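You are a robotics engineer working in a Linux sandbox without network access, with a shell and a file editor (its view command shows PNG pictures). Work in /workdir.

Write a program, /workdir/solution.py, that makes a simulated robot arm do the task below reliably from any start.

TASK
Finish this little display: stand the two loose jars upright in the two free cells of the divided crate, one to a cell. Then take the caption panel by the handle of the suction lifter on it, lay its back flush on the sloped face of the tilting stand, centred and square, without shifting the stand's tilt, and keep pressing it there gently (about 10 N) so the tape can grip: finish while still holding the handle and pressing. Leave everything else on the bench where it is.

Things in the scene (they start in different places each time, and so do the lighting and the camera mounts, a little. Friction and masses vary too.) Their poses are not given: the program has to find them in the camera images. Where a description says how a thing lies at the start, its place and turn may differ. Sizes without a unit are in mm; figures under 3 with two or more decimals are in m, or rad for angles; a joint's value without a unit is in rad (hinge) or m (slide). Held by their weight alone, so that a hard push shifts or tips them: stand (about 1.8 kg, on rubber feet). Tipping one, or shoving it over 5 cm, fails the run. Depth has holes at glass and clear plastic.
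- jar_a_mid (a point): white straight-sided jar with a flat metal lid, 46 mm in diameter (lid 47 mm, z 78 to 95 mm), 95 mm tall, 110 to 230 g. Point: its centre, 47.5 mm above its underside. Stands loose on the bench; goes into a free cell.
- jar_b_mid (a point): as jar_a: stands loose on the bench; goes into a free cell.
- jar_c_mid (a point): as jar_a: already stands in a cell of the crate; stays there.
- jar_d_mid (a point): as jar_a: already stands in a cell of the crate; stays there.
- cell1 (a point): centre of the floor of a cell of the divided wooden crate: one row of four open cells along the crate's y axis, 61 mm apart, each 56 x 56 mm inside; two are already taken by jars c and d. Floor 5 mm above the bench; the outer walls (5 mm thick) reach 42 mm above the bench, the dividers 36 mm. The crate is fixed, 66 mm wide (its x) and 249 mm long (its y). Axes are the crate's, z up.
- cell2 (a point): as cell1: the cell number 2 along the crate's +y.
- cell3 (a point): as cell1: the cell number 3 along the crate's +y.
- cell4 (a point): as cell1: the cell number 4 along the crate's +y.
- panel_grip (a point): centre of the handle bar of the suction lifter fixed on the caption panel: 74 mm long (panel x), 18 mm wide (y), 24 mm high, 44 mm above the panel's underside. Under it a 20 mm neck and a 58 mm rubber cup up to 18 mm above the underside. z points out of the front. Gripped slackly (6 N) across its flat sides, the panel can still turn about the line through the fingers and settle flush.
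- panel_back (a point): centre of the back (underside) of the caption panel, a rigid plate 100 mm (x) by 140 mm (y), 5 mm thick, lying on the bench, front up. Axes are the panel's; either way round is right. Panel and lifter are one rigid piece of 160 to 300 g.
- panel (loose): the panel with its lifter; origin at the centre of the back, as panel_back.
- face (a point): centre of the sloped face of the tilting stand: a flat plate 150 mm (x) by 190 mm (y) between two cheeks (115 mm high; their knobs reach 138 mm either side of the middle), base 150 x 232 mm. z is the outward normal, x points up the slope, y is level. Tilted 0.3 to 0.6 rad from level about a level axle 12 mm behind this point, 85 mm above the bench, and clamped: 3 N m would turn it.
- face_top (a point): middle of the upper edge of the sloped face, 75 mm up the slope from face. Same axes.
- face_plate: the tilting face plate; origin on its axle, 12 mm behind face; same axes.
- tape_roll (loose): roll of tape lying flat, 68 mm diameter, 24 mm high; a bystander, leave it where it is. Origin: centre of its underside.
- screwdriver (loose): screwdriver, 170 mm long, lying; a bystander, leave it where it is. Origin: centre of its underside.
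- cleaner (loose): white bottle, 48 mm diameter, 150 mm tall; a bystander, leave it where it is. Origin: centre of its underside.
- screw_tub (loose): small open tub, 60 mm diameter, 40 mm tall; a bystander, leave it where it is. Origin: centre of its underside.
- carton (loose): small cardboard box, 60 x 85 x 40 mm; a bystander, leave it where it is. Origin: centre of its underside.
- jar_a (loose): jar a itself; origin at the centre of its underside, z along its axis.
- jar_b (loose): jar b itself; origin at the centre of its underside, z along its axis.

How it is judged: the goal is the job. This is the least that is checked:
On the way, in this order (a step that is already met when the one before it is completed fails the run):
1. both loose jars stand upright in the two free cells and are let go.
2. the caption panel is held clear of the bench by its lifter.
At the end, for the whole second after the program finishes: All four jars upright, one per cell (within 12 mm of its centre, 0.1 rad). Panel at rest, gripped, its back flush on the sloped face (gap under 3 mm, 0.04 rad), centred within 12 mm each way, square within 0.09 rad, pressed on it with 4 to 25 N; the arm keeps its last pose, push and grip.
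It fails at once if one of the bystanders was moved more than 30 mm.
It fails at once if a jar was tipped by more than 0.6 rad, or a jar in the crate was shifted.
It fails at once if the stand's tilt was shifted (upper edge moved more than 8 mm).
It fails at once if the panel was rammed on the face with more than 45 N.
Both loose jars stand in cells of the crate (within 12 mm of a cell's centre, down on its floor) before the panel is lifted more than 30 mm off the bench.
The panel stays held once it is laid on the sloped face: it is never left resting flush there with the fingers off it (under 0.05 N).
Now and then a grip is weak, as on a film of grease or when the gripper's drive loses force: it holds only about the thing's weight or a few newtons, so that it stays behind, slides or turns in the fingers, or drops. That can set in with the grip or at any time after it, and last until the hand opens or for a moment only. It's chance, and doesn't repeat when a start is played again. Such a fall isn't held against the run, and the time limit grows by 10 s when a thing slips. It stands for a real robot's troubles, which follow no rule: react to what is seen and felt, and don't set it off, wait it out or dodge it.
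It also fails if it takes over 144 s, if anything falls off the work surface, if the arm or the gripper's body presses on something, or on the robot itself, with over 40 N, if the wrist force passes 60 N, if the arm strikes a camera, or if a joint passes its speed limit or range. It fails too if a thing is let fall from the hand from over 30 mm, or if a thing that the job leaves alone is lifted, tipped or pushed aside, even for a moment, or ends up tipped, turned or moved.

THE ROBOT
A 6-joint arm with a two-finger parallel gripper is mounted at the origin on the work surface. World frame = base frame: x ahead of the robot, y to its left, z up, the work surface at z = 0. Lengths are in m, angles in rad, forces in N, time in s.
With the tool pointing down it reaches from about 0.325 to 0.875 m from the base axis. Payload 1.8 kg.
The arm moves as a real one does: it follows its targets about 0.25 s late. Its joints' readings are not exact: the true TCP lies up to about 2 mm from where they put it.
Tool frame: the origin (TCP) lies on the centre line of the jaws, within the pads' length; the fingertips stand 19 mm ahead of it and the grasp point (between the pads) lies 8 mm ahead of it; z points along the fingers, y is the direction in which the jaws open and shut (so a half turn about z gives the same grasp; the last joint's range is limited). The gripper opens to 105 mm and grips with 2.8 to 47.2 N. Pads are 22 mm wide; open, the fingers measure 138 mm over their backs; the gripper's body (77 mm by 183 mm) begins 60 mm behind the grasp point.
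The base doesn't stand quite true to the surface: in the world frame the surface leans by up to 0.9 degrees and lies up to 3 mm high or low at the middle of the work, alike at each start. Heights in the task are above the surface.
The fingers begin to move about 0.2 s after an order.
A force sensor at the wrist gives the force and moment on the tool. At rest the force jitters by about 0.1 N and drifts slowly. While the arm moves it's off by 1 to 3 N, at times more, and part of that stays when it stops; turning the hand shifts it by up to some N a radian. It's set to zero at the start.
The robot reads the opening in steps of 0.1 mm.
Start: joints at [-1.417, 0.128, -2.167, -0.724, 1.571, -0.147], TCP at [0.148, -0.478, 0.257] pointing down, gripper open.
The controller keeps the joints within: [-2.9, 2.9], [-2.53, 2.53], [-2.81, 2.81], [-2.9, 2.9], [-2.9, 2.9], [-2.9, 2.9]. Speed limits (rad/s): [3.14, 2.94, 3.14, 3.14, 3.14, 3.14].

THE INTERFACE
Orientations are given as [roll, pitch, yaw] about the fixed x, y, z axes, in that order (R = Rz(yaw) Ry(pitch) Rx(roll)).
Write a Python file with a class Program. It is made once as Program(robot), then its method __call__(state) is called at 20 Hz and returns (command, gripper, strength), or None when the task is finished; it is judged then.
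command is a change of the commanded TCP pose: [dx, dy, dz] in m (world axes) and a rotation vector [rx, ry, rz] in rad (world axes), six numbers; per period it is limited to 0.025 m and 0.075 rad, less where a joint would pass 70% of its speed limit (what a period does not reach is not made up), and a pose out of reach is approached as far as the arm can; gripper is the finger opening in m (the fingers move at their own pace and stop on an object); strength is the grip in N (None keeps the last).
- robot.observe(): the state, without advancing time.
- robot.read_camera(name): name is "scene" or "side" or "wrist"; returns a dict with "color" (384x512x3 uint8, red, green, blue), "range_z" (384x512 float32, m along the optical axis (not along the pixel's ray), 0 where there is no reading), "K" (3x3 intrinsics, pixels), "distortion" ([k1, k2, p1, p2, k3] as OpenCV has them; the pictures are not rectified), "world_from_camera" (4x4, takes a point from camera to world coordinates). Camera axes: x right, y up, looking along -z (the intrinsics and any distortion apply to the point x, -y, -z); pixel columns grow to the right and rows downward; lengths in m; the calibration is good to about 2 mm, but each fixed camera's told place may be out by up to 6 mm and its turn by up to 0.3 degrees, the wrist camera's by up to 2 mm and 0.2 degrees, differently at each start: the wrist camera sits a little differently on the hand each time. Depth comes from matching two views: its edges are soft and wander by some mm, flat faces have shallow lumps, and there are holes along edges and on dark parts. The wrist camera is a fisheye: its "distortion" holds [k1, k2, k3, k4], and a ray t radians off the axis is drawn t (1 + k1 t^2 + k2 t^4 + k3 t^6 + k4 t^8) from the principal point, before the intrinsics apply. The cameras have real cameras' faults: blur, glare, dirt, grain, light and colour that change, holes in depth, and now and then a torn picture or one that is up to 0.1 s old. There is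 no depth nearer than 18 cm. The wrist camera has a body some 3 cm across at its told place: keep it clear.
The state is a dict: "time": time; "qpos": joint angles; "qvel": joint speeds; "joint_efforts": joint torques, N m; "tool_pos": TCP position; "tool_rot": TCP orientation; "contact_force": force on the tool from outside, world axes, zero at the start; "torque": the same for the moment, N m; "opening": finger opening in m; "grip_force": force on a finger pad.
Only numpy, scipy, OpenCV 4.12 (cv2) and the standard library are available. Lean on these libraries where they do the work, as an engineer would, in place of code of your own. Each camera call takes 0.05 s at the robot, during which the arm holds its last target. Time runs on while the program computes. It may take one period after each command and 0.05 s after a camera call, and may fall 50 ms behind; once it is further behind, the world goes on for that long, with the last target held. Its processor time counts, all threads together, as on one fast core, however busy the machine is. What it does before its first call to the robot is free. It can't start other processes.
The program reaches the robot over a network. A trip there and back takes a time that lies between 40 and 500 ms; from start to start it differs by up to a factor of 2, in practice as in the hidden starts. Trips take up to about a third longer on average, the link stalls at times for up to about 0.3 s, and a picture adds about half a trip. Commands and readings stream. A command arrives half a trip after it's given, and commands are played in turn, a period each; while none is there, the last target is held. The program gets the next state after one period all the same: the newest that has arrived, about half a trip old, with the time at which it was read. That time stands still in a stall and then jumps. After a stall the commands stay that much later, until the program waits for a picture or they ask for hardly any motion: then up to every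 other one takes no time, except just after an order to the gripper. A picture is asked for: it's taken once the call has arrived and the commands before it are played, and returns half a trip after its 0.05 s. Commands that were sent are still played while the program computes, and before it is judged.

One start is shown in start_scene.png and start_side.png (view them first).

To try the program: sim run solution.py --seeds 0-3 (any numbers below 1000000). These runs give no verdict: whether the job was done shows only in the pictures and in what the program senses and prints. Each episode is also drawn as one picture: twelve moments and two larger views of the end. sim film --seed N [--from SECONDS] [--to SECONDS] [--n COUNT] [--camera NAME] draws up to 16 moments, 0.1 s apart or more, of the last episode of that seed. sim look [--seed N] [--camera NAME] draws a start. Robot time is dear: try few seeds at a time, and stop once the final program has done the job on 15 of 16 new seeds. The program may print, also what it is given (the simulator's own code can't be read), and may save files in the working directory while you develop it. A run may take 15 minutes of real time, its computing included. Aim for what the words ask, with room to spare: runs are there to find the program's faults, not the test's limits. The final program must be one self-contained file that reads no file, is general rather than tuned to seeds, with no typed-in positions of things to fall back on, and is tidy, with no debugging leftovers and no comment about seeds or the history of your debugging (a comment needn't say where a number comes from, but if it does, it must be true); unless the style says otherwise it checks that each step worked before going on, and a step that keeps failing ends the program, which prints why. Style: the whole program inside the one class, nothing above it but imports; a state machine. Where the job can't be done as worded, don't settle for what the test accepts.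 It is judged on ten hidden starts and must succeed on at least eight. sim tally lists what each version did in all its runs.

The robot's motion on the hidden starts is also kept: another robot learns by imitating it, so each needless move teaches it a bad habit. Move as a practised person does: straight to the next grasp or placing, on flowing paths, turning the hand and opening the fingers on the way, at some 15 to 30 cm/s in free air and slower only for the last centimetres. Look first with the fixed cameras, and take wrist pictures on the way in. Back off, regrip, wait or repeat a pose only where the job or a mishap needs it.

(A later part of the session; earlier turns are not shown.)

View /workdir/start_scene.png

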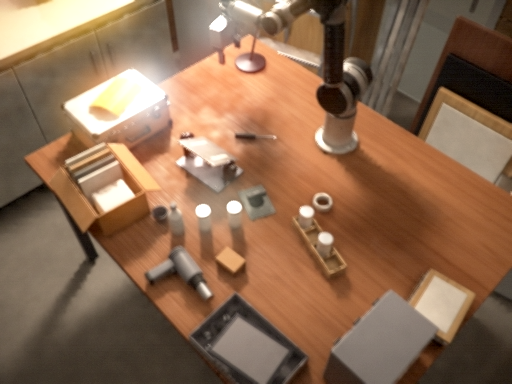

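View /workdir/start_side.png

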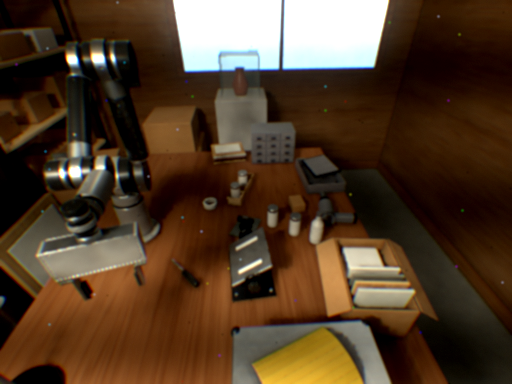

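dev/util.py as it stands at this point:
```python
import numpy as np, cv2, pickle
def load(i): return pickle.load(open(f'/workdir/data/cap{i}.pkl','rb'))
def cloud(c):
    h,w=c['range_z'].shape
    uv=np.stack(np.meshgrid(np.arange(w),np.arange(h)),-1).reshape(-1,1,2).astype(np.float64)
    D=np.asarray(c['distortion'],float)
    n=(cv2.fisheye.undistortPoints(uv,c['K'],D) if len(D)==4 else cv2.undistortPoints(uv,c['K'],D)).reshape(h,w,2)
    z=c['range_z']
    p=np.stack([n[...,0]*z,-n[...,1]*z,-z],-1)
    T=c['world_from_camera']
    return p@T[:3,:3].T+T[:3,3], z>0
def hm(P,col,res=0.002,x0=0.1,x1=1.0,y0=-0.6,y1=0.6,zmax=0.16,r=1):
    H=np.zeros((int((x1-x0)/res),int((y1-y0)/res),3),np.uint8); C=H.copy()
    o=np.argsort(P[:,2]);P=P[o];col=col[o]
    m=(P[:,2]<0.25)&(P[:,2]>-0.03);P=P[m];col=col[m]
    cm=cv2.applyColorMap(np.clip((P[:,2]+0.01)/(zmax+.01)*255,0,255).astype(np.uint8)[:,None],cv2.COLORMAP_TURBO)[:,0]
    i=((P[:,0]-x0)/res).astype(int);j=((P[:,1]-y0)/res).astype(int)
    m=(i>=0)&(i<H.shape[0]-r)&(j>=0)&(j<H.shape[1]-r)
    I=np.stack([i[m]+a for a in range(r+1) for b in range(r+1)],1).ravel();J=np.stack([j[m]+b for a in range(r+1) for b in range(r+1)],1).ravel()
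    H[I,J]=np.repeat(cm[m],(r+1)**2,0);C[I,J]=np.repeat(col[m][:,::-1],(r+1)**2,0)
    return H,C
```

```bash
cd /workdir; cat dev/coarse.py > dev/ex1.py; cat >> dev/ex1.py <<'E'
import pickle,os
class Program(Coarse):
    def __init__(s,robot):
        super().__init__(); s.r=robot; s.g=s.run(); s.log=[]; s.pics=[]; s.open=.105; s.f=None; s.tag=''
    def __call__(s,st):
        s.st=st
        try: c=next(s.g)
        except StopIteration:
            i=0
            while os.path.exists(f'/workdir/data/ex{i}.pkl'): i+=1
            pickle.dump((s.log,s.pics,s.found),open(f'/workdir/data/ex{i}.pkl','wb')); return None
        s.log.append((s.tag,st,s.p.copy(),s.R.as_euler('xyz'),s.open,s.f))
        return c,s.open,s.f
    def go(s,p,yaw=None,v=.25,tilt=0):
        R=s.R if yaw is None else Rotation.from_euler('xyz',[np.pi,-tilt,yaw])
        p0,R0=s.p.copy(),s.R; rv=(R*R0.inv()).as_rotvec(); p=np.array(p)
        n=int(max(np.linalg.norm(p-p0)/v*1.5,np.linalg.norm(rv)/.8,.4)*20)
        for k in range(1,n+1):
            u=k/n;u=u*u*(3-2*u); q=p0+(p-p0)*u; Q=Rotation.from_rotvec(rv*u)*R0
            c=np.r_[q-s.p,(Q*s.R.inv()).as_rotvec()]; s.p,s.R=q,Q; yield c
    def wait(s,n):
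        for _ in range(n): yield np.zeros(6)
    def pic(s,name):
        yield from s.wait(6)
        s.pics.append((name,s.r.read_camera('wrist'),s.r.observe()))
    def run(s):
        s.p=s.st['tool_pos'].copy(); s.R=Rotation.from_euler('xyz',s.st['tool_rot'])
        h=s.height_map([s.r.read_camera('scene'),s.r.read_camera('side')])
        J=[j for j,_ in s.find_jars(h)[:4]]; cr=s.find_crate(h,J); pn=s.find_panel(h)[0][1]; st=s.find_stand(h)
        s.found=(J,cr,pn,st,s.bench)
        loose=[J[k] for k in range(4) if k not in cr[3]]
        w=lambda a:(a+np.pi/2)%np.pi-np.pi/2
        u=np.array([np.cos(st[1]),np.sin(st[1])])
        s.tag='stand'
        yield from s.go([*(st[0]-.12*u),.28],st[1]); yield from s.pic('stand')
        yield from s.go([*(st[0]-.12*u),.22],st[1],tilt=st[2]); yield from s.pic('stand')
        yield from s.go([*pn[:2],.22],w(pn[2])); yield from s.go([*pn[:2],.13]); yield from s.pic('panel')
        yield from s.go([*pn[:2],.22])
        j=max(loose,key=lambda q:q[1]); cy=cr[1][2]%np.pi-np.pi/2
        cy=w(cr[1][2])-np.pi/2
        yield from s.go([*j,.19],cy); yield from s.pic('jar')
        P=s.cloud(s.pics[-1][1]).reshape(-1,3)
        for _ in range(3):
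            m=(np.linalg.norm(P[:,:2]-j,axis=1)<.035)&(P[:,2]>.085); j=(np.percentile(P[m,:2],3,axis=0)+np.percentile(P[m,:2],97,axis=0))/2
        s.tag='down'; s.open=.075
        yield from s.go([*j,.075],v=.15); yield from s.wait(8)
        s.tag='close'; s.open=0.03; s.f=25; yield from s.wait(25); yield from s.pic('held')
        s.tag='lift'; yield from s.go([*j,.085]); yield from s.wait(20)
        s.tag='press'
        for k in range(28):
            yield from s.go(s.p-[0,0,.0005]); 
            if s.st['contact_force'][2]>10: break
        yield from s.wait(20)
        s.tag='lift'; yield from s.go([*j,.22]); 
        yield from s.go([*(cr[1][:2]+[.08,0]),.21]); yield from s.pic('crate')
        yield from s.go([*cr[1][:2],.21]); yield from s.pic('crate')
        s.tag='back';yield from s.go([*j,.22]); yield from s.go([*j,.075],v=.15);yield from s.wait(10); s.tag='open';s.open=.075; yield from s.wait(20)
        yield from s.go([*j,.22]); yield from s.go([*pn[:2],.22],w(pn[2])); yield from s.go([*pn[:2],.13]);yield from s.wait(5)
        P=s.cloud(s.pics[2][1]).reshape(-1,3); m=(np.linalg.norm(P[:,:2]-pn[:2],axis=1)<.05)&(P[:,2]>.045)
        c=P[m,:2].mean(0); e=np.linalg.eigh(np.cov(P[m,:2].T))[1][:,1]; a=w(np.arctan2(e[1],e[0]))
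        s.open=.05; yield from s.go([*c,.054],a,v=.1); yield from s.wait(8);s.tag='close2'; s.open=0;s.f=25; yield from s.wait(25); yield from s.pic('held')
        s.tag='lift2'; yield from s.go([*c,.25]); yield from s.go([*(st[0]-.12*u),.25],st[1],tilt=st[2]*.5); yield from s.pic('stand')
        n=np.r_[-np.sin(st[2])*u,np.cos(st[2])]; F=np.r_[st[0],st[3]]
        yield from s.go(F+n*.15,st[1],tilt=st[2]); yield from s.pic('stand')
        yield from s.go(F+n*.065); yield from s.wait(20); f0=s.st['contact_force']; s.tag='press2'
        for k in range(50):
            yield from s.go(s.p-n*.0005)
            if (s.st['contact_force']-f0)@n>12: break
        yield from s.wait(30); yield from s.pic('end')
E
sim run dev/ex1.py --seeds 0
cat > dev/v4.py <<'E'
from util import *
import sys
log,pics,found=pickle.load(open(f'/workdir/data/ex{sys.argv[1]}.pkl','rb'))
ims=[]
for n,p,s in pics:
    P,ok=cloud(p);h=cv2.applyColorMap(np.clip((P[...,2]+.01)/.16*255,0,255).astype('u1'),cv2.COLORMAP_TURBO);h[~ok]=0
    ims.append(np.hstack([p['color'][...,::-1],h]))
while len(ims)%2: ims.append(ims[0]*0)
cv2.imwrite('/workdir/pics/w.png',np.vstack([np.hstack(ims[k:k+2]) for k in range(0,len(ims),2)]))
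np.set_printoptions(precision=2,suppress=True,linewidth=200)
for k,(tag,st,p,e,o,f) in enumerate(log):
    if (tag in('close','open','close2') and k%2==0) or k%8==0: print(tag,round(st['time'],2),(p*1000),(st['tool_pos']-p)*1000,st['contact_force'],st['torque'],round(st['opening']*1000,1),round(st['grip_force'],1))
E
python3 dev/v4.py 0
```

View /workdir/pics/w.png

```text
seed 0: ran (63.88 s, 0.15 s of it while the program computed)
  peaks (forces smoothed over 0.04 s; joint_speed as a share of its limit): {'wrist_N': 18.19, 'joint_speed': 0.55}
seed 0 drawn, picture: /workdir/pics/film_13_0.png
1 run
stand 0.0 [ 148.68 -476.72  256.66] [-0.61 -0.31 -0.05] [0. 0. 0.] [-0. -0.  0.] 105.4 0.0
stand 1.83 [ 190.01 -455.43  260.26] [-41.94 -21.59  -3.66] [ 0.   -0.01 -0.11] [0. 0. 0.] 105.4 0.0
stand 2.23 [ 271.1  -413.66  267.33] [-121.04  -62.74  -10.01] [-0.79  0.22 -0.12] [-0.    0.05 -0.01] 105.0 0.0
stand 2.63 [ 356.62 -369.61  274.78] [-158.14  -87.26   -7.91] [-1.55 -0.32 -0.14] [-0.    0.06  0.  ] 105.0 0.0
stand 3.03 [ 411.2  -341.49  279.54] [-132.76  -70.02   -9.17] [-2.68 -1.37  1.69] [-0.    0.1   0.02] 105.0 0.0
stand 3.43 [ 416.48 -338.77  280.  ] [-55.38 -30.15   1.69] [-4.74 -1.44  1.09] [-0.03  0.15  0.04] 105.0 0.0
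stand 4.59 [ 416.48 -338.77  253.  ] [ 0.06 -0.51 27.91] [-5.33 -2.73 -0.16] [-0.08  0.18  0.04] 105.0 0.0
stand 4.99 [ 416.48 -338.77  220.  ] [ 2.2   0.08 61.63] [-4.68 -3.35  0.42] [-0.11  0.2   0.05] 105.0 0.0
stand 6.16 [ 417.03 -336.34  220.  ] [ 0.78 -2.66  2.  ] [-4.41 -2.56 -2.3 ] [-0.12  0.54 -0.  ] 105.0 0.0
stand 6.55 [ 428.18 -286.65  220.  ] [-11.54 -52.69   0.99] [-4.24 -2.69 -2.34] [-0.12  0.54 -0.  ] 105.0 0.0
stand 6.96 [ 448.12 -197.74  220.  ] [ -32.96 -137.77   -2.25] [-4.96 -3.48 -2.05] [-0.15  0.56 -0.03] 105.0 0.0
stand 7.36 [ 469.46 -102.64  220.  ] [ -40.13 -178.7    -1.06] [-4.17 -2.72 -1.45] [-0.1   0.49 -0.  ] 105.0 0.0
stand 7.76 [484.77 -34.38 220.  ] [ -35.66 -157.07   -2.  ] [-4.99 -1.65 -0.07] [-0.07  0.34  0.01] 105.0 0.0
stand 8.16 [488.   -20.   200.56] [-19.69 -78.36  15.48] [-5.52 -1.77 -0.46] [-0.04  0.24  0.02] 105.0 0.0
stand 8.56 [488. -20. 130.] [ -5.9  -15.28  85.91] [-4.28 -1.68 -0.14] [-0.01  0.16  0.02] 105.0 0.0
stand 9.72 [488.   -20.   149.44] [  0.63  -0.67 -17.37] [-4.45 -1.46 -0.19] [-0.03  0.15  0.03] 105.0 0.0
stand 10.12 [488.28 -19.33 219.91] [ -0.11  -1.18 -88.89] [-4.3  -1.34  0.11] [-0.04  0.14  0.03] 105.0 0.0
stand 10.53 [506.51  24.73 214.22] [-23.65 -44.21 -60.63] [-4.28 -1.67  0.16] [-0.03  0.14  0.03] 105.0 0.0
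stand 10.93 [540.49 106.86 203.6 ] [ -52.83 -122.76    9.84] [-4.08 -2.3  -0.1 ] [-0.06  0.15  0.04] 105.0 0.0
stand 11.32 [572.23 183.55 193.68] [ -64.11 -152.23   20.38] [-4.79 -1.41  0.2 ] [-0.03  0.13  0.02] 105.0 0.0
stand 11.72 [584. 212. 190.] [-42.02 -99.98  13.42] [-0.89 -1.06  1.49] [0.01 0.04 0.  ] 105.0 0.0
down 12.89 [584.12 211.99 184.64] [-0.17 -0.71  6.33] [ 1.4  -0.47  0.01] [-0.01 -0.04  0.  ] 105.0 0.0
down 13.29 [585.25 211.93 136.25] [-1.17 -0.48 54.67] [ 1.43 -0.44  0.02] [-0.02 -0.04 -0.  ] 105.0 0.0
down 13.69 [586.46 211.87  84.22] [ 0.59  0.3  99.32] [1.93 0.03 0.88] [-0.   -0.08 -0.  ] 76.6 0.0
down 14.09 [586.68 211.86  75.  ] [ 0.31  0.3  57.1 ] [ 0.55 -0.03  1.06] [-0.01 -0.04  0.  ] 75.0 0.0
close 14.39 [586.68 211.86  75.  ] [ 0.4   0.27 17.32] [ 1.67 -0.81 -0.03] [-0.01 -0.05 -0.  ] 75.0 0.0
close 14.49 [586.68 211.86  75.  ] [-0.08  0.19  8.53] [ 1.42 -0.11  0.01] [-0.01 -0.05 -0.  ] 75.0 0.0
close 14.58 [586.68 211.86  75.  ] [-0.26  0.13  3.95] [ 1.61 -0.36 -0.63] [-0.01 -0.04  0.  ] 75.0 0.0
close 14.69 [586.68 211.86  75.  ] [-0.05  0.21  2.31] [ 1.45 -0.4  -0.1 ] [-0.01 -0.04  0.01] 75.0 0.0
close 14.79 [586.68 211.86  75.  ] [0.24 0.28 2.24] [ 1.44 -0.42  0.11] [-0.01 -0.05 -0.  ] 75.0 0.0
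close 14.89 [586.68 211.86  75.  ] [0.27 0.29 2.06] [ 1.38 -0.52  0.12] [-0.01 -0.05  0.  ] 75.0 0.0
close 14.99 [586.68 211.86  75.  ] [0.12 0.25 1.64] [ 1.43 -0.39  0.05] [-0.01 -0.04  0.  ] 75.0 0.0
close 15.09 [586.68 211.86  75.  ] [-0.02  0.2   1.28] [ 1.27 -0.3   0.16] [-0.01 -0.04 -0.  ] 67.3 0.0
close 15.19 [586.68 211.86  75.  ] [-0.08  0.2   1.1 ] [ 1.46 -0.32  0.17] [-0.01 -0.03 -0.  ] 49.7 0.0
close 15.29 [586.68 211.86  75.  ] [-0.04  0.22  1.11] [ 1.07 -0.31  0.92] [ 0.  0. -0.] 45.4 25.0
close 15.39 [586.68 211.86  75.  ] [-0.02  0.22  1.14] [ 1.08 -0.53  1.3 ] [-0.02  0.   -0.  ] 45.4 25.0
close 15.48 [586.68 211.86  75.  ] [-0.01  0.19  1.12] [ 0.85 -0.49  1.81] [-0.02  0.05 -0.01] 45.4 25.0
close 15.58 [586.68 211.86  75.  ] [-0.    0.2   1.11] [ 0.83 -0.58  2.22] [-0.03  0.07 -0.01] 45.4 25.0
close 15.68 [586.68 211.86  75.  ] [-0.03  0.22  1.08] [ 0.83 -0.6   2.68] [-0.04  0.1  -0.01] 45.4 25.0
close 15.79 [586.68 211.86  75.  ] [-0.    0.23  1.14] [ 0.64 -0.61  3.08] [-0.04  0.13 -0.01] 45.4 25.0
lift 16.85 [586.68 211.86  81.84] [-0.    0.22 -5.75] [-0.18 -0.72  5.39] [-0.09  0.27 -0.01] 45.4 25.0
lift 17.25 [586.68 211.86  85.  ] [ 0.03  0.2  -8.89] [-0.33 -0.73  5.34] [-0.07  0.27 -0.01] 45.4 25.0
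lift 17.65 [586.68 211.86  85.  ] [-1.02 -0.03 -6.54] [ 1.4  -0.02 -1.86] [-0.01 -0.03  0.  ] 45.4 25.0
press 18.05 [586.68 211.86  84.98] [ 0.19 -0.91  0.46] [ 1.52 -0.39 -1.1 ] [-0.   -0.04  0.  ] 45.4 25.0
press 18.45 [586.68 211.86  84.48] [ 0.19 -0.91  1.33] [ 1.44 -0.48 -1.16] [-0.   -0.05 -0.  ] 45.4 25.0
press 18.85 [586.68 211.86  83.98] [ 0.18 -0.87  1.88] [ 1.53 -0.47 -1.12] [-0.   -0.04  0.01] 45.4 25.0
press 19.24 [586.68 211.86  83.48] [ 0.18 -0.87  2.36] [ 1.44 -0.36 -1.12] [-0.   -0.05  0.01] 45.4 25.0
press 19.65 [586.68 211.86  82.98] [ 0.2  -0.91  2.89] [ 1.51 -0.44 -1.14] [-0.01 -0.05  0.  ] 45.4 25.0
press 20.05 [586.68 211.86  82.48] [ 0.39 -0.85  3.04] [ 1.42 -0.54 -1.32] [-0.01 -0.05 -0.  ] 45.4 25.0
press 20.45 [586.68 211.86  81.98] [ 0.2  -0.93  1.82] [ 1.5  -0.36 -1.07] [-0.01 -0.05 -0.  ] 45.4 25.0
press 20.85 [586.68 211.86  81.48] [ 0.22 -0.87  1.82] [ 1.53 -0.44 -0.96] [-0.   -0.05  0.  ] 45.4 25.0
press 21.24 [586.68 211.86  80.98] [ 0.25 -0.88  1.84] [ 1.56 -0.37 -1.03] [-0.01 -0.04  0.  ] 45.4 25.0
press 21.65 [586.68 211.86  80.48] [ 0.25 -0.88  1.84] [ 1.54 -0.06 -1.07] [-0.   -0.04  0.  ] 45.4 25.0
press 22.05 [586.68 211.86  79.98] [ 0.24 -0.87  1.81] [ 1.48 -0.23 -0.95] [-0.   -0.05  0.01] 45.4 25.0
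press 22.45 [586.68 211.86  79.48] [ 0.25 -0.86  1.84] [ 1.51 -0.16 -1.01] [ 0.   -0.04 -0.01] 45.4 25.0
press 22.85 [586.68 211.86  78.98] [ 0.28 -0.87  1.85] [ 1.64 -0.13 -1.1 ] [-0.   -0.05  0.01] 45.4 25.0
press 23.25 [586.68 211.86  78.48] [ 0.23 -0.82  1.84] [ 1.65 -0.78 -0.96] [-0.04 -0.07  0.  ] 45.4 25.0
press 23.65 [586.68 211.86  77.98] [-0.06  0.    1.83] [ 1.42 -0.48 -1.09] [-0.01 -0.05  0.  ] 45.4 25.0
press 24.05 [586.68 211.86  77.48] [-0.06  0.02  1.86] [ 1.47 -0.27 -1.18] [-0.   -0.05  0.  ] 45.4 25.0
press 24.45 [586.68 211.86  76.98] [-0.06  0.02  1.85] [ 1.52 -0.51 -1.05] [-0.01 -0.05  0.  ] 45.4 25.0
press 24.84 [586.68 211.86  76.48] [-0.07  0.03  1.86] [ 1.63 -0.25 -0.94] [-0.   -0.04 -0.  ] 45.4 25.0
press 25.25 [586.68 211.86  75.98] [-0.08  0.03  1.83] [ 1.52 -0.54 -1.03] [-0.01 -0.05 -0.  ] 45.4 25.0
press 25.65 [586.68 211.86  75.48] [-0.07  0.02  1.85] [ 1.48 -0.37 -1.  ] [-0.   -0.05  0.  ] 45.4 25.0
press 26.05 [586.68 211.86  74.98] [-0.76 -0.14  1.31] [ 1.42 -0.45 -0.73] [-0.01 -0.04  0.  ] 45.4 25.0
press 26.45 [586.68 211.86  74.48] [-0.54 -0.09  1.63] [ 0.9  -0.59  1.38] [-0.03  0.06  0.  ] 45.4 25.0
press 26.85 [586.68 211.86  73.98] [-0.28 -0.01  2.08] [-0.53 -0.83  6.57] [-0.1   0.32 -0.  ] 45.4 25.0
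press 27.25 [586.68 211.86  73.48] [-0.02  0.03  2.56] [-0.8  -1.07  9.19] [-0.13  0.54 -0.01] 45.4 25.0
press 27.65 [586.68 211.86  73.  ] [0.2  0.08 3.03] [-1.36 -1.08 11.64] [-0.15  0.73 -0.  ] 45.4 25.0
press 28.05 [586.68 211.86  73.  ] [0.53 0.19 3.03] [-2.24 -1.16 15.05] [-0.19  0.98  0.  ] 45.4 25.0
press 28.45 [586.68 211.86  73.  ] [0.73 0.25 3.05] [-2.76 -1.15 16.96] [-0.21  1.15  0.  ] 45.4 25.0
lift 28.85 [586.68 211.86 103.67] [  0.72   0.22 -27.64] [-2.74 -1.25 17.1 ] [-0.22  1.18 -0.  ] 45.4 25.0
lift 29.25 [586.68 211.86 199.41] [   0.76    0.21 -123.37] [-2.97 -1.14 17.13] [-0.22  1.19 -0.  ] 45.4 25.0
lift 29.65 [577.46 227.88 218.86] [   5.02  -16.96 -112.83] [ 1.05  0.18 -3.05] [-0.01 -0.03  0.  ] 45.4 25.1
lift 30.05 [530.78 308.95 213.07] [ 54.35 -97.38 -17.16] [ 1.76 -0.32 -0.8 ] [-0.01 -0.05 -0.  ] 45.4 25.1
lift 30.45 [506. 352. 210.] [  70.22 -119.22    8.7 ] [ 1.66 -1.16 -1.6 ] [-0.06 -0.07  0.01] 45.4 25.1
lift 31.61 [485.26 352.   210.  ] [20.57 -1.31  0.48] [ 1.49 -0.3  -0.9 ] [-0.01 -0.04  0.  ] 45.4 25.1
lift 32.01 [426. 352. 210.] [79.49 -0.82  0.23] [ 1.44 -0.34 -0.9 ] [-0.   -0.05  0.  ] 45.4 25.1
back 33.17 [437.02 342.39 210.69] [-10.7    9.12  -0.12] [ 1.73 -0.24 -0.9 ] [-0.   -0.04  0.  ] 45.4 25.1
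back 33.58 [501.52 286.13 214.7 ] [-75.45  65.42  -3.84] [ 1.71 -0.16 -1.02] [-0.   -0.05 -0.  ] 45.4 25.1
back 33.97 [569.97 226.43 218.96] [-130.88  112.96   -5.61] [ 0.9  -0.04 -0.24] [ 0.03 -0.01  0.  ] 45.4 25.1
back 34.38 [586.68 211.86 215.67] [-78.59  69.32   3.29] [ 0.9  -0.45  0.11] [-0.01 -0.03 -0.  ] 45.4 25.1
back 34.77 [586.68 211.86 173.24] [-15.25  13.46  48.21] [ 2.42  0.2  -0.34] [-0.03 -0.07 -0.  ] 45.4 25.1
back 35.17 [586.68 211.86 114.83] [-0.12  0.32 98.71] [ 1.42 -0.86 -0.6 ] [-0.01 -0.04 -0.  ] 45.4 25.1
back 35.58 [586.68 211.86  76.97] [ 1.92  0.13 92.67] [ 2.58 -1.28 -0.89] [-0.01 -0.04  0.  ] 45.4 25.1
back 35.98 [586.68 211.86  75.  ] [ 1.69  0.07 37.33] [ 1.74 -0.78 -0.98] [-0.   -0.04  0.01] 45.4 25.1
open 36.27 [586.68 211.86  75.  ] [ 0.36 -0.37  7.55] [ 1.19 -0.46 -1.17] [ 0.   -0.04  0.01] 45.4 25.1
open 36.38 [586.68 211.86  75.  ] [ 0.15 -0.48  3.48] [ 1.25 -0.51 -1.27] [-0.01 -0.04 -0.  ] 45.4 25.1
open 36.48 [586.68 211.86  75.  ] [ 0.28 -0.46  2.24] [ 1.6  -0.31 -1.08] [-0.01 -0.04  0.  ] 45.4 25.1
open 36.57 [586.68 211.86  75.  ] [ 0.45 -0.41  2.12] [ 1.41 -0.23 -0.89] [-0.01 -0.04  0.01] 45.4 25.1
open 36.67 [586.68 211.86  75.  ] [ 0.43 -0.4   1.89] [ 1.54 -0.35 -0.95] [ 0.   -0.04  0.  ] 45.4 25.1
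open 36.77 [586.68 211.86  75.  ] [ 0.31 -0.46  1.54] [ 1.33 -0.14 -0.87] [-0.   -0.04 -0.  ] 45.4 25.1
open 36.88 [586.68 211.86  75.  ] [ 0.22 -0.5   1.24] [ 1.26 -0.43 -0.93] [-0.   -0.04 -0.  ] 45.4 25.1
open 36.98 [586.68 211.86  75.  ] [ 0.27 -0.49  1.21] [ 1.47 -0.2   0.35] [-0.01 -0.04 -0.01] 53.0 0.0
open 37.08 [586.68 211.86  75.  ] [ 0.3  -0.46  1.24] [ 1.5  -0.34  0.28] [-0.01 -0.04  0.  ] 69.7 0.0
open 37.17 [586.68 211.86  75.  ] [ 0.34 -0.49  1.26] [ 1.48 -0.34  0.22] [-0.   -0.05 -0.  ] 74.4 0.0
open 37.27 [586.68 211.86  80.55] [ 0.32 -0.48 -4.28] [ 1.51 -0.32  0.29] [-0.01 -0.05  0.  ] 74.9 0.0
open 37.37 [586.68 211.86  95.31] [  0.31  -0.47 -19.04] [ 1.44 -0.28  0.31] [-0.01 -0.04  0.  ] 75.0 0.0
open 37.48 [586.68 211.86 116.44] [  0.3   -0.46 -40.21] [ 1.58 -0.31  0.19] [ 0.   -0.04 -0.  ] 75.0 0.0
open 37.58 [586.68 211.86 141.11] [  0.3   -0.46 -64.87] [ 1.47 -0.32  0.25] [-0.01 -0.04  0.  ] 75.0 0.0
open 37.67 [586.68 211.86 166.49] [  0.31  -0.46 -90.24] [ 1.5  -0.34  0.27] [-0.   -0.05 -0.  ] 75.0 0.0
open 37.77 [586.68 211.86 189.75] [   0.29   -0.49 -113.54] [ 1.48 -0.33  0.25] [-0.   -0.04  0.  ] 75.0 0.0
open 37.88 [586.68 211.86 208.05] [   0.33   -0.47 -131.78] [ 1.49 -0.35  0.24] [-0.01 -0.05 -0.  ] 75.0 0.0
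open 37.98 [586.68 211.86 218.55] [  -0.32   -0.6  -142.27] [ 1.99 -0.48 -0.23] [-0.   -0.06  0.  ] 75.0 0.0
open 38.08 [586.39 211.19 220.  ] [  -1.85   -0.38 -136.98] [ 1.49 -0.17 -0.23] [-0.01 -0.04  0.  ] 75.0 0.0
open 38.17 [584.24 206.13 220.  ] [  -0.28    4.54 -120.  ] [ 0.71 -0.47  0.86] [-0.   -0.06 -0.  ] 75.0 0.0
open 38.27 [580.2  196.65 220.  ] [   1.82   13.57 -100.11] [ 0.7   0.41 -1.26] [-0.02 -0.03  0.  ] 75.0 0.0
open 38.38 [574.58 183.43 220.  ] [  7.94  26.93 -76.44] [ 1.07 -1.58  0.55] [-0.01 -0.05  0.01] 75.0 0.0
open 38.48 [567.65 167.15 220.  ] [ 15.64  43.39 -52.59] [ 1.24 -0.26  0.52] [-0.   -0.05  0.  ] 75.0 0.0
open 38.58 [559.71 148.5  220.  ] [ 24.    62.13 -31.81] [ 1.2  -0.04  0.51] [-0.01 -0.05  0.  ] 75.0 0.0
open 38.67 [551.05 128.15 220.  ] [ 32.79  82.52 -16.9 ] [ 1.69 -0.08 -0.14] [ 0.   -0.06  0.01] 75.0 0.0
open 38.77 [541.96 106.78 220.  ] [ 41.77 103.37  -8.91] [2.13 0.23 0.49] [ 0.02 -0.05  0.  ] 75.0 0.0
open 38.87 [532.72  85.08 220.  ] [ 51.25 122.28  -4.73] [ 0.66  0.23 -0.08] [ 0.02 -0.02  0.  ] 75.0 0.0
open 38.98 [523.62  63.71 220.  ] [ 60.38 136.86  -0.12] [2.18 0.72 0.82] [ 0.03 -0.08  0.  ] 75.0 0.0
open 39.08 [514.96  43.36 220.  ] [ 63.1  146.27  -1.27] [ 0.62  1.5  -0.67] [ 0.03 -0.02  0.  ] 75.0 0.0
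open 39.17 [507.03  24.7  220.  ] [ 65.16 150.95  -1.13] [-0.65  1.28 -0.16] [ 0.03 -0.02  0.01] 75.0 0.0
open 39.27 [500.1    8.43 220.  ] [ 65.82 152.03  -0.89] [ 0.    0.83 -1.37] [ 0.03 -0.02 -0.01] 75.0 0.0
open 39.38 [494.47  -4.79 220.  ] [ 63.04 144.88  -0.57] [-0.36  0.31  0.56] [ 0.02 -0.    0.  ] 75.0 0.0
open 39.48 [490.44 -14.27 220.  ] [ 58.64 134.02  -0.33] [-2.87  1.34  0.94] [ 0.03  0.03 -0.  ] 75.0 0.0
open 39.58 [488.28 -19.33 220.  ] [ 51.96 117.95  -0.15] [-2.03  0.61 -0.43] [0.02 0.04 0.01] 75.0 0.0
open 39.67 [488.   -20.   217.48] [43.33 97.35  2.56] [-1.44  0.18  0.93] [0.02 0.07 0.  ] 75.0 0.0
open 39.77 [488.   -20.   200.56] [35.3  78.33 19.59] [-3.05 -0.86 -0.16] [-0.    0.08  0.02] 75.0 0.0
open 39.88 [488. -20. 175.] [26.32 57.25 45.31] [-2.22 -1.13 -0.27] [-0.01  0.1   0.02] 75.0 0.0
open 39.98 [488.   -20.   149.44] [18.8  39.76 70.93] [-3.88 -0.27 -0.58] [-0.02  0.12  0.02] 75.0 0.0
open 40.08 [488.   -20.   132.52] [12.33 24.87 87.87] [-4.86 -0.71 -0.05] [-0.03  0.13  0.03] 75.0 0.0
open 40.17 [488. -20. 130.] [ 7.28 13.23 90.46] [-3.88 -0.67  0.38] [-0.04  0.13  0.02] 75.0 0.0
open 40.27 [488. -20. 130.] [ 3.94  5.53 90.46] [-4.32 -0.4   0.97] [-0.04  0.15  0.03] 75.0 0.0
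open 40.38 [488. -20. 130.] [ 2.8   1.47 90.03] [-4.62 -1.09  0.85] [-0.04  0.15  0.02] 75.0 0.0
open 40.48 [488.13 -20.05 128.23] [ 3.35 -0.3  85.74] [-3.65 -1.44  1.07] [-0.03  0.15  0.03] 75.0 0.0
open 40.57 [488.49 -20.2  123.38] [ 3.42 -0.88 74.24] [-4.22 -1.58  0.62] [-0.02  0.15  0.03] 75.0 0.0
open 40.67 [489.02 -20.43 116.12] [ 2.57 -0.97 55.58] [-3.99 -3.02 -0.92] [-0.04  0.14  0.03] 75.0 0.0
open 40.77 [489.67 -20.71 107.16] [ 0.45 -0.58 43.15] [-4.43 -1.67 -1.01] [-0.03  0.14  0.02] 75.0 0.0
open 40.88 [490.41 -21.01  97.17] [-1.37 -0.16 41.38] [-4.47 -1.48 -0.21] [-0.02  0.15  0.03] 75.0 0.0
open 40.97 [491.16 -21.33  86.83] [-1.93  0.14 48.57] [-4.26 -1.48 -0.1 ] [-0.02  0.14  0.03] 75.0 0.0
open 41.08 [491.89 -21.64  76.84] [-2.53  0.43 57.61] [-4.43 -1.32  0.33] [-0.02  0.14  0.02] 75.0 0.0
open 41.17 [492.55 -21.92  67.88] [-3.13  0.68 64.84] [-4.16 -1.29  0.67] [-0.03  0.14  0.03] 67.3 0.0
open 41.27 [493.08 -22.14  60.62] [-3.53  1.05 67.94] [-3.85 -1.32  0.15] [-0.03  0.14  0.03] 53.0 0.0
open 41.38 [493.44 -22.29  55.77] [-3.83  1.19 66.03] [-4.67 -1.44  0.42] [-0.03  0.14  0.03] 50.4 0.0
open 41.48 [493.57 -22.35  54.  ] [-3.67  1.18 59.27] [-4.16 -0.93 -0.68] [-0.03  0.15  0.03] 50.0 0.0
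open 41.58 [493.57 -22.35  54.  ] [-3.23  1.1  49.7 ] [-4.16 -1.51  0.67] [-0.02  0.14  0.03] 50.0 0.0
open 41.67 [493.57 -22.35  54.  ] [-2.79  1.01 39.66] [-4.49 -1.62  0.09] [-0.02  0.14  0.03] 50.0 0.0
open 41.77 [493.57 -22.35  54.  ] [-2.86  1.02 29.3 ] [-4.75 -1.24  0.14] [-0.03  0.14  0.02] 50.0 0.0
open 41.88 [493.57 -22.35  54.  ] [-3.48  1.14 19.25] [-4.55 -1.35  0.5 ] [-0.03  0.13  0.03] 50.0 0.0
close2 41.98 [493.57 -22.35  54.  ] [-4.4   0.85 10.43] [-4.05 -1.51 -0.38] [-0.03  0.13  0.03] 50.0 0.0
close2 42.07 [493.57 -22.35  54.  ] [-4.81  0.58  4.51] [-3.74 -0.67  0.11] [-0.02  0.14  0.03] 50.0 0.0
close2 42.17 [493.57 -22.35  54.  ] [-2.9   0.05  1.59] [-3.77 -1.35  0.04] [-0.02  0.13  0.03] 50.0 0.0
close2 42.27 [493.57 -22.35  54.  ] [-1.49 -0.32  1.22] [-4.02 -1.15  0.39] [-0.03  0.13  0.03] 50.0 0.0
close2 42.38 [493.57 -22.35  54.  ] [-0.5  -0.46  1.44] [-4.19 -1.15  0.29] [-0.02  0.14  0.02] 50.0 0.0
close2 42.48 [493.57 -22.35  54.  ] [-0.06 -0.57  1.5 ] [-4.19 -1.22  0.18] [-0.02  0.13  0.03] 50.0 0.0
close2 42.58 [493.57 -22.35  54.  ] [ 0.06 -0.59  1.34] [-4.35 -1.12  0.21] [-0.03  0.14  0.03] 50.0 0.0
close2 42.67 [493.57 -22.35  54.  ] [ 0.05 -0.57  1.12] [-4.14 -1.03  0.23] [-0.03  0.14  0.03] 42.2 0.0
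close2 42.77 [493.57 -22.35  54.  ] [ 0.04 -0.59  0.99] [-4.14 -1.05  0.19] [-0.02  0.14  0.03] 26.3 0.0
close2 42.88 [493.57 -22.35  54.  ] [ 0.16 -0.51  1.  ] [-4.33 -0.93  1.01] [0.17 0.13 0.04] 17.9 25.0
close2 42.98 [493.57 -22.35  54.  ] [ 0.15 -0.51  1.  ] [-4.52 -1.07  1.32] [0.14 0.12 0.04] 17.9 25.0
close2 43.08 [493.57 -22.35  54.  ] [ 0.14 -0.55  0.98] [-4.56 -1.19  1.78] [0.12 0.16 0.03] 17.9 25.0
close2 43.17 [493.57 -22.35  54.  ] [ 0.15 -0.54  0.98] [-4.68 -1.32  2.22] [0.14 0.19 0.04] 17.9 25.0
close2 43.27 [493.57 -22.35  54.  ] [ 0.14 -0.55  0.96] [-4.98 -1.27  2.73] [0.13 0.22 0.04] 17.9 25.0
close2 43.38 [493.57 -22.35  54.  ] [ 0.14 -0.54  0.96] [-5.07 -1.23  3.01] [0.14 0.22 0.04] 17.9 25.0
lift2 44.34 [493.57 -22.35  63.13] [ 0.14 -0.52 -8.19] [-5.51 -1.    5.14] [0.16 0.3  0.04] 17.9 25.0
lift2 44.74 [493.57 -22.35 145.61] [  0.15  -0.53 -90.64] [-5.57 -1.03  5.05] [0.16 0.3  0.04] 17.9 25.0
lift2 45.14 [493.57 -22.35 234.28] [  -0.42   -0.43 -166.43] [-4.96 -1.62 -1.74] [-0.02  0.12  0.03] 17.9 25.0
lift2 45.54 [491.3  -31.65 250.  ] [  3.06   8.63 -97.92] [-4.64 -2.64 -2.78] [-0.02  0.13  0.02] 17.9 25.0
lift2 45.94 [476.17 -93.79 250.  ] [ 18.64  70.68 -15.39] [-4.07 -1.1  -2.1 ] [-0.02  0.14  0.03] 17.9 25.0
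lift2 46.34 [ 453.54 -186.64  250.  ] [ 38.42 148.06   1.11] [-4.4  -0.67 -3.15] [0.   0.12 0.02] 17.9 25.0
lift2 46.74 [ 431.42 -277.46  250.  ] [ 45.26 173.63   1.82] [-5.84 -0.72 -1.43] [-0.01  0.22  0.03] 17.9 25.0
lift2 47.14 [ 417.78 -333.44  250.  ] [ 36.75 136.89   6.73] [-5.11 -2.04 -1.33] [-0.04  0.34  0.03] 17.9 25.0
lift2 47.53 [ 416.48 -338.77  250.  ] [12.89 59.04  1.23] [-4.81 -2.92 -3.48] [-0.11  0.41  0.02] 17.9 25.0
lift2 48.71 [ 449.61 -335.79  214.85] [-33.13  -3.34  35.91] [-5.09 -2.72 -2.94] [-0.1   0.49  0.02] 17.9 25.0
lift2 49.11 [ 452.45 -335.53  211.31] [-31.27  -5.98  43.02] [-4.17 -3.12 -2.91] [-0.11  0.52  0.01] 17.9 25.0
lift2 50.27 [ 497.86 -331.44  145.29] [-46.54  -4.86  69.18] [-4.17 -2.65 -4.09] [-0.13  0.77 -0.01] 17.9 25.0
lift2 50.67 [ 499.21 -331.32  143.33] [-44.62  -5.59  60.88] [-5.38 -0.46 -3.29] [-0.09  0.77  0.02] 17.9 25.0
lift2 51.07 [ 499.21 -331.32  143.33] [-9.8  -1.77  0.4 ] [-4.6  -2.4  -5.05] [-0.13  0.83  0.01] 17.9 25.0
press2 51.46 [ 499.3  -331.31  143.2 ] [-0.63 -0.93  2.27] [-4.3  -2.51 -4.3 ] [-0.13  0.77  0.01] 17.9 25.0
press2 51.87 [ 499.58 -331.28  142.79] [-0.31 -0.53  1.52] [-4.25 -2.67 -4.13] [-0.14  0.77 -0.01] 17.9 25.0
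press2 52.27 [ 499.87 -331.26  142.37] [-0.47 -0.55  1.59] [-4.37 -2.72 -4.27] [-0.14  0.77  0.  ] 17.9 25.0
press2 52.67 [ 500.15 -331.23  141.96] [-0.41 -0.61  1.79] [-4.24 -2.56 -4.29] [-0.13  0.78 -0.  ] 17.9 25.0
press2 53.07 [ 500.43 -331.21  141.55] [-0.43 -0.5   1.61] [-4.26 -2.59 -4.11] [-0.13  0.77 -0.01] 17.9 25.0
press2 53.47 [ 500.71 -331.18  141.14] [-0.46 -0.63  1.76] [-4.38 -2.55 -3.85] [-0.13  0.77 -0.  ] 17.9 25.0
press2 53.87 [ 501.   -331.15  140.73] [-0.5  -0.59  1.57] [-4.36 -2.78 -4.17] [-0.13  0.77 -0.  ] 17.9 25.0
press2 54.27 [ 501.28 -331.13  140.32] [-0.4  -0.59  1.85] [-4.17 -2.79 -3.81] [-0.13  0.76 -0.  ] 17.9 25.0
press2 54.67 [ 501.56 -331.1   139.91] [-0.45 -0.51  1.6 ] [-4.47 -2.54 -3.97] [-0.13  0.77 -0.01] 17.9 25.0
press2 55.07 [ 501.85 -331.08  139.49] [-0.38 -0.57  1.85] [-4.56 -2.63 -4.07] [-0.12  0.78 -0.  ] 17.9 25.0
press2 55.47 [ 502.13 -331.05  139.08] [-0.5  -0.61  1.59] [-4.3  -2.4  -3.98] [-0.13  0.76  0.  ] 17.9 25.0
press2 55.87 [ 502.41 -331.03  138.67] [-0.43 -0.63  1.84] [-4.35 -2.44 -4.1 ] [-0.13  0.76 -0.  ] 17.9 25.0
press2 56.27 [ 502.7  -331.    138.26] [-0.47 -0.56  1.62] [-4.29 -2.8  -4.28] [-0.13  0.76  0.  ] 17.9 25.0
press2 56.67 [ 502.98 -330.98  137.85] [-0.37 -0.57  1.88] [-4.31 -2.57 -4.01] [-0.13  0.77 -0.01] 17.9 25.0
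press2 57.07 [ 503.26 -330.95  137.44] [-0.47 -0.67  1.74] [-5.23 -2.58 -2.53] [-0.04  0.79  0.04] 17.9 25.0
press2 57.47 [ 503.54 -330.93  137.03] [-0.54 -0.63  1.9 ] [-5.93 -3.43 -0.55] [-0.04  0.85  0.06] 17.9 25.0
press2 57.86 [ 503.83 -330.9   136.61] [-0.39 -0.78  1.92] [-7.95 -3.27  1.18] [0.13 1.11 0.21] 17.9 25.1
press2 58.27 [ 504.11 -330.87  136.2 ] [-0.37 -0.74  2.01] [-7.96 -3.95  2.73] [0.02 0.96 0.14] 17.9 25.1
press2 58.67 [ 504.39 -330.85  135.79] [-0.68 -0.6   1.81] [-8.87 -4.7   4.29] [0.07 0.86 0.12] 18.0 25.2
press2 59.07 [ 504.68 -330.82  135.38] [-0.66 -0.92  1.86] [-9.61 -1.96  3.66] [0.55 1.01 0.45] 18.0 25.4
press2 59.47 [ 504.96 -330.8   134.97] [-0.91 -0.96  2.11] [-9.2  -3.34  5.11] [0.36 0.77 0.28] 18.0 25.4
press2 59.87 [ 505.15 -330.78  134.69] [-0.79 -1.32  2.39] [-13.09  -1.34   7.46] [0.63 1.12 0.51] 18.1 25.4
press2 60.27 [ 505.15 -330.78  134.69] [-0.55 -1.64  2.49] [-15.55  -1.23   9.9 ] [0.67 1.27 0.57] 18.1 25.5
press2 60.67 [ 505.15 -330.78  134.69] [-0.43 -1.85  2.53] [-16.67  -1.33  10.7 ] [0.7  1.32 0.58] 18.1 25.5
press2 61.06 [ 505.15 -330.78  134.69] [-0.41 -1.82  2.55] [-16.77  -1.51  10.9 ] [0.7  1.32 0.59] 18.1 25.5
press2 61.47 [ 505.15 -330.78  134.69] [-0.43 -1.85  2.53] [-16.69  -1.42  10.89] [0.69 1.33 0.59] 18.1 25.5
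```

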